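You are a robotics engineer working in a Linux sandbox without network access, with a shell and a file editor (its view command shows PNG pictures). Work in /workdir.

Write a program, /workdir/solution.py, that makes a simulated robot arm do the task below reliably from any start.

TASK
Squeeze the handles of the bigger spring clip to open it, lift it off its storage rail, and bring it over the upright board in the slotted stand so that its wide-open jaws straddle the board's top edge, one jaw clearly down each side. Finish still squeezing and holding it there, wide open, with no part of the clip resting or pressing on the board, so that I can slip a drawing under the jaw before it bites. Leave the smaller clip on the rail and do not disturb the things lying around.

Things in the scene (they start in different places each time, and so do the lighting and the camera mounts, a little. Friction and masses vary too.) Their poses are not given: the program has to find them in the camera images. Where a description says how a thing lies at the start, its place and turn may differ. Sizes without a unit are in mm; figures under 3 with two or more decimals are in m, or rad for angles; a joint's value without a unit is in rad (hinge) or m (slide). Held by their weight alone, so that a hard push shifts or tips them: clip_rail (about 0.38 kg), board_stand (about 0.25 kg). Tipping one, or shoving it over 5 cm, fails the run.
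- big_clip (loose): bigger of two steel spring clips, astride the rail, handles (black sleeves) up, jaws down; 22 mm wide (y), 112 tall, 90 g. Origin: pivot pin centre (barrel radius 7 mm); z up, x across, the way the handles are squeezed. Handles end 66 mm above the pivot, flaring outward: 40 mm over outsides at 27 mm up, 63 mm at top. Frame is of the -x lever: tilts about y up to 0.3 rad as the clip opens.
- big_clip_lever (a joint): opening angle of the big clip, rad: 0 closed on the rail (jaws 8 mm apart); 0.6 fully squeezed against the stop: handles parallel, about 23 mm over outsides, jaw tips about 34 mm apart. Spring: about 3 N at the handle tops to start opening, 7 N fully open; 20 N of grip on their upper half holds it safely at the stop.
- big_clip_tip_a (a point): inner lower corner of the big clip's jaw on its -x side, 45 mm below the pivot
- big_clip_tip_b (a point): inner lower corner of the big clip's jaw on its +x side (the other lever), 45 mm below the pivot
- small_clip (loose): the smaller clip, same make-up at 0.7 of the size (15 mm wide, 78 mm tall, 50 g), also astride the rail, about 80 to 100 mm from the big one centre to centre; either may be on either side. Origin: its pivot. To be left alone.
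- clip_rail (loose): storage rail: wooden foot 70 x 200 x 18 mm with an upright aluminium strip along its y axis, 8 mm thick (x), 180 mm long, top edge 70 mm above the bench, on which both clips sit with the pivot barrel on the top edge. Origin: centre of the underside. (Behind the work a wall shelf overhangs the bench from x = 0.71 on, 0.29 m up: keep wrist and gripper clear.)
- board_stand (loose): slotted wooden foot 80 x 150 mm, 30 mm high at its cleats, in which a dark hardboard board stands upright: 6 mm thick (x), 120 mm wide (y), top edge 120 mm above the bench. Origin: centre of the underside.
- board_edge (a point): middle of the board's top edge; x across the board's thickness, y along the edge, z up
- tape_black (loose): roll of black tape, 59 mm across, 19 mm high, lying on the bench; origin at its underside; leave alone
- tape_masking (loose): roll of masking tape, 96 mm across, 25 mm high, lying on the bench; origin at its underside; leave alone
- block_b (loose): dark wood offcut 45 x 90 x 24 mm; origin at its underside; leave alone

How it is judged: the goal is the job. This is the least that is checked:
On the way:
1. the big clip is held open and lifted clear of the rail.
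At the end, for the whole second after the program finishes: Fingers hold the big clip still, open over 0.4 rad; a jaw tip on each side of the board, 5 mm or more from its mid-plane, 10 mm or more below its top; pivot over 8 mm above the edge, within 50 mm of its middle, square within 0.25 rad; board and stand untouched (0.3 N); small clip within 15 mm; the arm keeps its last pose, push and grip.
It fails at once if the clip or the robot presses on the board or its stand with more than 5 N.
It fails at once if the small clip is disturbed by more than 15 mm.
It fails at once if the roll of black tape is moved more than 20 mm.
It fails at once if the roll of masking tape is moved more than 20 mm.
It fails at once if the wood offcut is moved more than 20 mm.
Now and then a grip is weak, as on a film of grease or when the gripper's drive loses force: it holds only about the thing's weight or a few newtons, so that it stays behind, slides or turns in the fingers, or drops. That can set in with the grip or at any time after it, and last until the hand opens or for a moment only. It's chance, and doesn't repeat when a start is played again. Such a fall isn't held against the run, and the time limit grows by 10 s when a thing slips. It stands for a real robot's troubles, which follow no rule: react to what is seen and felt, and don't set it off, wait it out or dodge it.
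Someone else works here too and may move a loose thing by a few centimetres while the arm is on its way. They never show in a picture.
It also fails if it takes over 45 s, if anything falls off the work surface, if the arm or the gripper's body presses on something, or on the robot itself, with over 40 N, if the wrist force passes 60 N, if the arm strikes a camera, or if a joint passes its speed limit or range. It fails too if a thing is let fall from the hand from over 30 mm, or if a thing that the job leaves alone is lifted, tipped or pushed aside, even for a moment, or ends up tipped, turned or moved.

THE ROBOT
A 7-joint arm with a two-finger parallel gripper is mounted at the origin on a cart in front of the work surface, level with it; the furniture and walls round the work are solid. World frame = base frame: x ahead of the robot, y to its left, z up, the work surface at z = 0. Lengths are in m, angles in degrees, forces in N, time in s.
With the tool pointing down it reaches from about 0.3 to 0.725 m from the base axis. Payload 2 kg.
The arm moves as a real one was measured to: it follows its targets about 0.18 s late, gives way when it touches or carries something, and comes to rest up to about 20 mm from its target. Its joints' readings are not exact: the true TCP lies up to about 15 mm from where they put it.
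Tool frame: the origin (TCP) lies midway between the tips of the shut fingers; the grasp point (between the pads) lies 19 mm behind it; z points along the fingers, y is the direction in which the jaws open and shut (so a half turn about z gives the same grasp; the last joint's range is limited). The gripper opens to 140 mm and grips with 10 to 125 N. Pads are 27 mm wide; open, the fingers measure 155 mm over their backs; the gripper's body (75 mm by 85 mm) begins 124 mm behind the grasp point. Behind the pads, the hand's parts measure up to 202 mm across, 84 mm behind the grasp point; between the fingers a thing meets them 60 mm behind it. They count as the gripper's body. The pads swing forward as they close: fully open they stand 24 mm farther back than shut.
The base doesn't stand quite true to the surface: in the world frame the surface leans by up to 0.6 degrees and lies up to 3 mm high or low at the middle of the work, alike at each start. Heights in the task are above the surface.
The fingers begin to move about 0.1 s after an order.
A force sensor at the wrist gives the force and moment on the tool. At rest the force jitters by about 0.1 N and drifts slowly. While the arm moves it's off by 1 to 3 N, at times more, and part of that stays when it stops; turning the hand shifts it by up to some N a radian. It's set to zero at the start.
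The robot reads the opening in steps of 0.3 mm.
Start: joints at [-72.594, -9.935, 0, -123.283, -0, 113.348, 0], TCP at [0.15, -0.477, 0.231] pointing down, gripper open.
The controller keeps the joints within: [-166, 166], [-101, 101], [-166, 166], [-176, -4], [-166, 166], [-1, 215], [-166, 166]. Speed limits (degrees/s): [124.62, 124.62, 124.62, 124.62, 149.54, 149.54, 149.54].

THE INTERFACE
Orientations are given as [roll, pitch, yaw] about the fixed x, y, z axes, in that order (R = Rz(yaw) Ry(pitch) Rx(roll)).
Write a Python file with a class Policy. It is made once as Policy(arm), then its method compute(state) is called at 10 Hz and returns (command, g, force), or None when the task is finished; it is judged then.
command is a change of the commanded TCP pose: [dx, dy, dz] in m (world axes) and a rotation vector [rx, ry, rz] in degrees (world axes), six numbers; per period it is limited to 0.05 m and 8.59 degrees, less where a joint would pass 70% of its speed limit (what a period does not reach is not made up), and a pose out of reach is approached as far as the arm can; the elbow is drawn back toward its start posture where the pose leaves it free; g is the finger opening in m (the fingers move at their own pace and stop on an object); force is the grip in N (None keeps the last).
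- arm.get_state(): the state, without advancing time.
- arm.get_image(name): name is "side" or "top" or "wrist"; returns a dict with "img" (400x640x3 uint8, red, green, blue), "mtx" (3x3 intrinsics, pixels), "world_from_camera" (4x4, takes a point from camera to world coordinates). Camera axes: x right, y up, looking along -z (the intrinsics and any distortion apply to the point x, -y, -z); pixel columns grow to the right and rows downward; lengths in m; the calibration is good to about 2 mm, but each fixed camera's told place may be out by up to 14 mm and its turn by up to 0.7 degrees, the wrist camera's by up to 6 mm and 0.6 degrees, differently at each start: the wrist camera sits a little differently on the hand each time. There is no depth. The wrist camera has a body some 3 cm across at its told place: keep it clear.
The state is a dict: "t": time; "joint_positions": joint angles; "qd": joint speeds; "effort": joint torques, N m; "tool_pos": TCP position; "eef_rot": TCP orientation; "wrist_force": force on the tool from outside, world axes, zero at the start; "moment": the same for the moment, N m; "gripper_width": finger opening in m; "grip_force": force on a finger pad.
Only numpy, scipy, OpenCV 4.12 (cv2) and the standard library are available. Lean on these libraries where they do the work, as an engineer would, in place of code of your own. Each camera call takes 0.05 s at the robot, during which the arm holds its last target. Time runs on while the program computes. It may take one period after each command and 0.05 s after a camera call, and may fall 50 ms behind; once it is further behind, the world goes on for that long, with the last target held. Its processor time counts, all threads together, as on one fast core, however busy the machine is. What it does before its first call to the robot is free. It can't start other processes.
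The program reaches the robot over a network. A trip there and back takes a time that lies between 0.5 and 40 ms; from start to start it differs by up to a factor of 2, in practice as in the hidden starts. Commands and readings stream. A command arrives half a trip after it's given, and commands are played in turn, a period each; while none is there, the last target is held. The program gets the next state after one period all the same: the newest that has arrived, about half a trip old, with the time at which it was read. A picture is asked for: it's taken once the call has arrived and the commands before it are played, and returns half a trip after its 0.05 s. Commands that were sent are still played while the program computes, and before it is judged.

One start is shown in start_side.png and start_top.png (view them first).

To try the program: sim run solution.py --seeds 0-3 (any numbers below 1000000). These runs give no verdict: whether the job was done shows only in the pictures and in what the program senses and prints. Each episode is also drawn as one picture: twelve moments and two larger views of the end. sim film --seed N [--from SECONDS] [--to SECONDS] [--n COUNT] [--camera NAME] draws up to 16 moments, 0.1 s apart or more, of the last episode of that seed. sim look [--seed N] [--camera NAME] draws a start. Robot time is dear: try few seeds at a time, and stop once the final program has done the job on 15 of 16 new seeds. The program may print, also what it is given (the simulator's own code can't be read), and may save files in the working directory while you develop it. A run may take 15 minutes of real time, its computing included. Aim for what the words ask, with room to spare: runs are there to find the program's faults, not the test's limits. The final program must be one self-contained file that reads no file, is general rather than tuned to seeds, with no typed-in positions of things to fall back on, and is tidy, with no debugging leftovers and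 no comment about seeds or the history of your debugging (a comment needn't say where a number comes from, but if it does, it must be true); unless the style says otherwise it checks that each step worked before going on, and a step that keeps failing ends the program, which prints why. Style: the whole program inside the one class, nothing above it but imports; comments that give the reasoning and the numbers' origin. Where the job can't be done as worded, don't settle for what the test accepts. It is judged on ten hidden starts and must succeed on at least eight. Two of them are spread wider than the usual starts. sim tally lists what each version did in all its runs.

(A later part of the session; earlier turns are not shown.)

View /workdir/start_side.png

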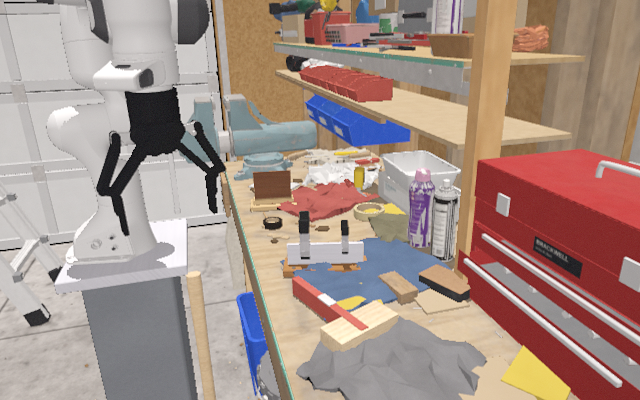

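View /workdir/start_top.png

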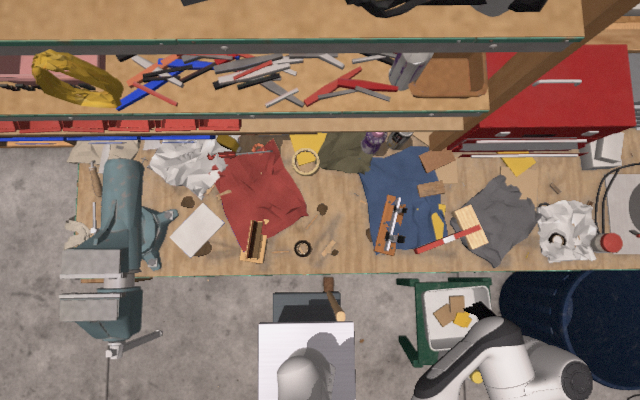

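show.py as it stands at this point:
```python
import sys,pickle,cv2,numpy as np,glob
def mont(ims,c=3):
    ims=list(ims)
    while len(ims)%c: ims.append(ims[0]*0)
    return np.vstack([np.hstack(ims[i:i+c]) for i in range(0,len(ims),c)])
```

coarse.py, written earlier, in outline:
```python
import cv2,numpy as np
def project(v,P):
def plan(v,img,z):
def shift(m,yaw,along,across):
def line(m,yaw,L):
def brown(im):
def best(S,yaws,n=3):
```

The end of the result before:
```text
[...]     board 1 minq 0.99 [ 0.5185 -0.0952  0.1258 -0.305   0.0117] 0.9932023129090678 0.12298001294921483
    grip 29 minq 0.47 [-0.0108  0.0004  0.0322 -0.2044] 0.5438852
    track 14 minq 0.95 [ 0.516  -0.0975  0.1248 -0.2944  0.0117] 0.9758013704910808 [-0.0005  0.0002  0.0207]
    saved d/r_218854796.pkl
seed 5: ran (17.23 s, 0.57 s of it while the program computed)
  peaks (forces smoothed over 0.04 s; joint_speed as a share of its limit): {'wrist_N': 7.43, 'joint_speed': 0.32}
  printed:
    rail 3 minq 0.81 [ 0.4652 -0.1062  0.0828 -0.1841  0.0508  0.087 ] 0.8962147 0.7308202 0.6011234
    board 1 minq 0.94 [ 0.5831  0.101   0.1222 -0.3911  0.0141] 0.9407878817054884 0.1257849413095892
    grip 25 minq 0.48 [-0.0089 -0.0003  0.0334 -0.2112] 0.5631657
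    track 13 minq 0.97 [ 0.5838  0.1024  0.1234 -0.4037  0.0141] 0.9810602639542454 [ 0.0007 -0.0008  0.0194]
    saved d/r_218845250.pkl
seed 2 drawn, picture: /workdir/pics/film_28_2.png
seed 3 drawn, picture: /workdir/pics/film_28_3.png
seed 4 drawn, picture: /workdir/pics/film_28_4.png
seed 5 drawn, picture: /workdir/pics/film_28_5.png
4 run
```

View /workdir/pics/film_28_2.png

```bash
cd /workdir; cat > ends.py <<'E'
from show import *
O=[]
for f in sys.argv[1:]:
    log,sh,N=pickle.load(open(f,'rb'))
    from coarse import project
    w=[s for s in sh if s['name']=='wrist'][-1];sd=sh[-2]
    u,v=project(sd,np.array(log[-1]['tool_pos'])-[0,0,.04]).astype(int)
    a=cv2.resize(sd['img'][max(v-40,0):max(v-40,0)+80,u-40:u+40,::-1],(320,320),interpolation=cv2.INTER_CUBIC)
    b=cv2.resize(w['img'][150:257,290:397,::-1],(320,320),interpolation=cv2.INTER_CUBIC)
    cv2.putText(a,f[-10:-4],(3,15),0,.5,(0,255,0));O.append(np.hstack([a,b]))
cv2.imwrite('m1.png',mont(O,3 if len(O)>4 else 2))
E
python3 ends.py d/r_*; python3 -c "
from show import *
np.set_printoptions(precision=4,suppress=True,linewidth=200)
log,sh,N=pickle.load(open('d/r_218911935.pkl','rb'))
for n in N:
  if n[2]!='grip' and n[1]>12: print(*n)
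print(np.array([n[3] for n in N if n[2]=='grip']).std(0))
for l in log[-45:]: print('%.2f'%l['t'],l['ref'],(l['tool_pos']-l['ref'])*1000,l['wrist_force'].round(2))
"
```

View /workdir/m1.png

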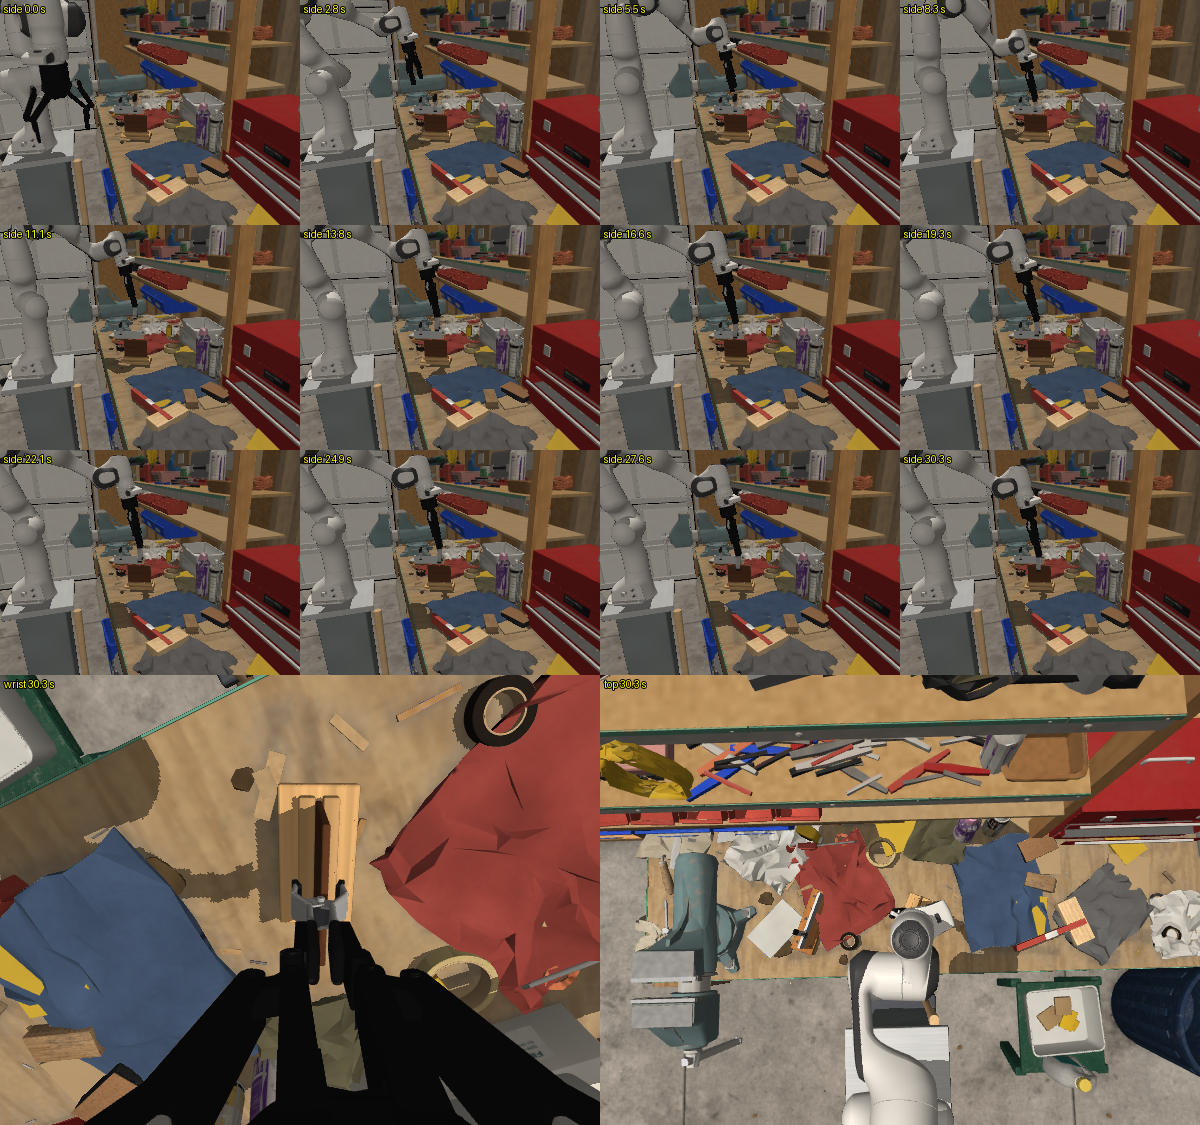

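```text
17 12.89 board [ 0.4746 -0.0566  0.1239 -0.4048 -0.0029] 0.98879795107804 0.12189149434930377
25 15.76 track [ 0.4708 -0.0584  0.1232 -0.4013 -0.0029] 0.9777607538819045 [0.0017 0.003  0.0608]
28 16.77 track [ 0.4718 -0.0588  0.1232 -0.3976 -0.0029] 0.9799164908787044 [-0.0012  0.0003  0.0597]
29 16.96 track [ 0.4718 -0.0588  0.1232 -0.3979 -0.0029] 0.9805538565357775 [-0.0013  0.0003  0.0597]
30 17.14 track [ 0.4718 -0.0588  0.1232 -0.396  -0.0029] 0.979458777536083 [-0.0013  0.0003  0.0592]
32 17.39 track [ 0.4719 -0.0588  0.1232 -0.3959 -0.0029] 0.9785594660169333 [-0.0019  0.0002  0.057 ]
33 17.57 track [ 0.4717 -0.0587  0.1232 -0.3961 -0.0029] 0.9798791524067756 [-0.0019  0.0002  0.0546]
34 17.76 track [ 0.4716 -0.0586  0.1232 -0.3995 -0.0029] 0.9810557940057801 [-0.0024  0.      0.051 ]
36 18.02 track [ 0.4714 -0.0582  0.1232 -0.393  -0.0029] 0.9801336849078159 [-0.0034 -0.0006  0.0456]
37 18.19 track [ 0.4706 -0.0579  0.1232 -0.3943 -0.0029] 0.97823527929097 [-0.0027 -0.0005  0.0425]
38 18.38 track [ 0.4707 -0.0594  0.1232 -0.3585 -0.0029] 0.5781552129758616 [-0.0037  0.0009  0.0374]
45 20.46 board [ 0.4904 -0.0652  0.1257 -0.4043  0.0004] 0.9876335960735956 0.12189149434930377
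53 23.53 track [ 0.4883 -0.068   0.1244 -0.3995  0.0004] 0.98373511144964 [0.0018 0.0049 0.06  ]
57 24.48 track [ 0.4879 -0.0681  0.1244 -0.3994  0.0004] 0.9832270829136334 [0.0016 0.0003 0.0601]
58 24.73 track [ 0.4881 -0.0681  0.1244 -0.3975  0.0004] 0.9835259846309607 [0.0015 0.     0.0601]
59 24.92 track [ 0.4875 -0.0679  0.1244 -0.397   0.0004] 0.98224442062953 [ 0.0017 -0.0003  0.0596]
60 25.1 track [ 0.488  -0.0679  0.1244 -0.3963  0.0004] 0.9840833352193163 [-0.0002 -0.001   0.0578]
62 25.35 track [ 0.488  -0.0678  0.1244 -0.3928  0.0004] 0.9829684588049086 [-0.0031 -0.0022  0.0541]
63 25.53 track [ 0.4872 -0.0675  0.1244 -0.3967  0.0004] 0.9794290389452074 [-0.0026 -0.0022  0.0512]
64 25.72 track [ 0.4869 -0.0675  0.1244 -0.399   0.0004] 0.97923025221408 [-0.0033 -0.0024  0.0469]
66 25.98 track [ 0.4878 -0.0674  0.1244 -0.3905  0.0004] 0.9836215266454964 [-0.0057 -0.0032  0.0412]
67 26.15 track [ 0.4879 -0.0674  0.1244 -0.3901  0.0004] 0.9819919804031451 [-0.0059 -0.0032  0.0381]
68 26.33 track [ 0.4874 -0.0672  0.1244 -0.3954  0.0004] 0.9832811919324529 [-0.0057 -0.0033  0.0333]
70 26.59 track [ 0.4874 -0.0672  0.1244 -0.3945  0.0004] 0.9828155424259349 [-0.0061 -0.0034  0.0277]
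71 26.77 track [ 0.4877 -0.0673  0.1244 -0.3942  0.0004] 0.9811307831198179 [-0.0061 -0.0033  0.026 ]
77 28.74 track [ 0.4874 -0.067   0.1244 -0.3941  0.0004] 0.9830334963150202 [-0.0019 -0.0024  0.0172]
[0.0001 0.     0.     0.0014]
22.12 [ 0.496  -0.0679  0.2187] [ 3.7705  7.8058 -0.5535] [ 0.07 -0.11 -0.6 ]
22.30 [ 0.496  -0.0679  0.2187] [ 2.5938  5.1464 -0.8813] [ 0.18  0.17 -0.79]
22.40 [ 0.496  -0.0679  0.2187] [ 2.4918  5.1281 -0.9106] [-0.06  0.02 -0.92]
22.50 [ 0.496  -0.0679  0.2187] [ 2.4714  5.1248 -0.9346] [-0.19  0.03 -0.93]
22.68 [ 0.496  -0.0679  0.2187] [ 2.3978  4.5711 -0.8939] [ 0.17 -0.12 -0.99]
22.77 [ 0.496  -0.0679  0.2187] [ 2.306   4.0334 -0.8285] [-0.01 -0.21 -0.71]
22.88 [ 0.496  -0.0679  0.2187] [ 2.1544  3.3435 -0.7331] [-0.13  0.35 -0.98]
23.05 [ 0.496  -0.0679  0.2187] [ 1.837   2.1242 -0.4659] [-0.32  0.09 -0.73]
23.15 [ 0.496  -0.0679  0.2187] [ 1.7018  1.7774 -0.3257] [-0.15 -0.13 -0.57]
23.25 [ 0.496  -0.0679  0.2187] [ 1.5848  1.3873 -0.1888] [ 0.06  0.17 -0.75]
23.43 [ 0.496  -0.0679  0.2187] [ 1.3865  0.8867 -0.0462] [-0.05  0.12 -0.93]
23.53 [ 0.495  -0.0693  0.2187] [ 2.344   2.2522 -0.0354] [ 0.04  0.04 -0.76]
23.72 [ 0.4939 -0.0707  0.2187] [ 3.3073  3.4184 -0.0245] [-0.34  0.04 -0.62]
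23.90 [ 0.4939 -0.0707  0.2187] [ 2.8221  2.4523 -0.1092] [-0.25  0.09 -0.47]
24.00 [ 0.4939 -0.0707  0.2187] [ 2.3347  1.5751 -0.112 ] [ 0.01  0.17 -0.91]
24.10 [ 0.4939 -0.0707  0.2187] [ 1.7277  0.5645 -0.0888] [ 0.12 -0.05 -0.93]
24.27 [ 0.4939 -0.0707  0.2187] [ 1.1366 -0.4012  0.0875] [ 0.26  0.02 -0.79]
24.38 [ 0.4939 -0.0707  0.2187] [ 1.0396 -0.4597  0.1317] [ 0.34  0.02 -0.86]
24.48 [ 0.4939 -0.0707  0.2178] [ 1.0263 -0.4437  1.0632] [ 0.16  0.02 -0.74]
24.73 [ 0.4939 -0.0707  0.2152] [ 1.0016 -0.5972  3.6107] [ 0.19 -0.15 -1.02]
24.92 [ 0.4939 -0.0707  0.2114] [ 0.6586 -0.7236  6.998 ] [ 0.3  -0.09 -1.01]
25.10 [ 0.4938 -0.0707  0.2067] [-0.6362 -0.7229 10.1065] [ 0.2   0.05 -0.92]
25.35 [ 0.4938 -0.0708  0.2015] [-3.4776 -0.5716 11.5818] [-0.39 -0.13 -1.52]
25.53 [ 0.4937 -0.0708  0.196 ] [-3.897  -0.5006 14.3819] [-0.11 -0.19 -0.67]
25.72 [ 0.4936 -0.0708  0.1908] [-4.7661 -0.3602 15.4866] [-0.04 -0.22 -0.95]
25.98 [ 0.4936 -0.0708  0.186 ] [-6.4555 -0.0991 14.1818] [ 0.02 -0.33 -1.15]
26.15 [ 0.4936 -0.0708  0.1822] [-6.694  -0.0037 15.2012] [-0.04 -0.04 -1.15]
26.33 [ 0.4935 -0.0708  0.1797] [-7.0312  0.0955 13.0285] [-0.39  0.31 -0.95]
26.59 [ 0.4935 -0.0708  0.1787] [-7.3125  0.1289  8.0179] [-0.14 -0.29 -1.17]
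26.77 [ 0.4935 -0.0708  0.1787] [-7.1199  0.0978  6.2817] [-0.1  -0.42 -0.72]
26.94 [ 0.4935 -0.0708  0.1787] [-7.2225  0.0667  4.8336] [-0.34 -0.17 -1.  ]
27.12 [ 0.4935 -0.0708  0.1787] [-7.3     0.0027  4.3571] [-0.16 -0.14 -0.96]
27.23 [ 0.4935 -0.0708  0.1787] [-7.2794 -0.0315  4.3696] [ 0.19 -0.24 -0.97]
27.32 [ 0.4935 -0.0708  0.1787] [-7.2681 -0.0902  4.3807] [-0.33 -0.26 -0.75]
27.51 [ 0.4935 -0.0708  0.1787] [-6.6308 -0.1604  4.0849] [-0.34 -0.04 -0.72]
27.61 [ 0.4935 -0.0708  0.1787] [-6.1774 -0.1514  3.4535] [-0.31 -0.36 -0.84]
27.71 [ 0.4935 -0.0708  0.1787] [-5.436  -0.1462  2.5076] [ 0.11  0.14 -0.64]
27.89 [ 0.4935 -0.0708  0.1787] [-4.2198 -0.1122  0.0359] [ 0.03 -0.11 -0.59]
27.99 [ 0.4935 -0.0708  0.1787] [-3.8934 -0.109  -1.0734] [ 0.09  0.32 -0.98]
28.09 [ 0.4935 -0.0708  0.1787] [-3.5546 -0.1218 -1.8535] [ 0.03  0.33 -1.19]
28.27 [ 0.4935 -0.0708  0.1787] [-3.2271 -0.1756 -2.6551] [-0.1   0.21 -0.95]
28.37 [ 0.4935 -0.0708  0.1787] [-3.1845 -0.1986 -2.7953] [ 0.28 -0.18 -0.88]
28.47 [ 0.4935 -0.0708  0.1787] [-3.1773 -0.2385 -2.7906] [-0.02 -0.12 -1.1 ]
28.64 [ 0.4935 -0.0708  0.1787] [-3.1731 -0.3001 -2.7846] [ 0.23 -0.08 -0.8 ]
28.74 [ 0.4935 -0.0708  0.1787] [-3.1724 -0.3213 -2.7819] [ 0.23  0.08 -0.63]
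```

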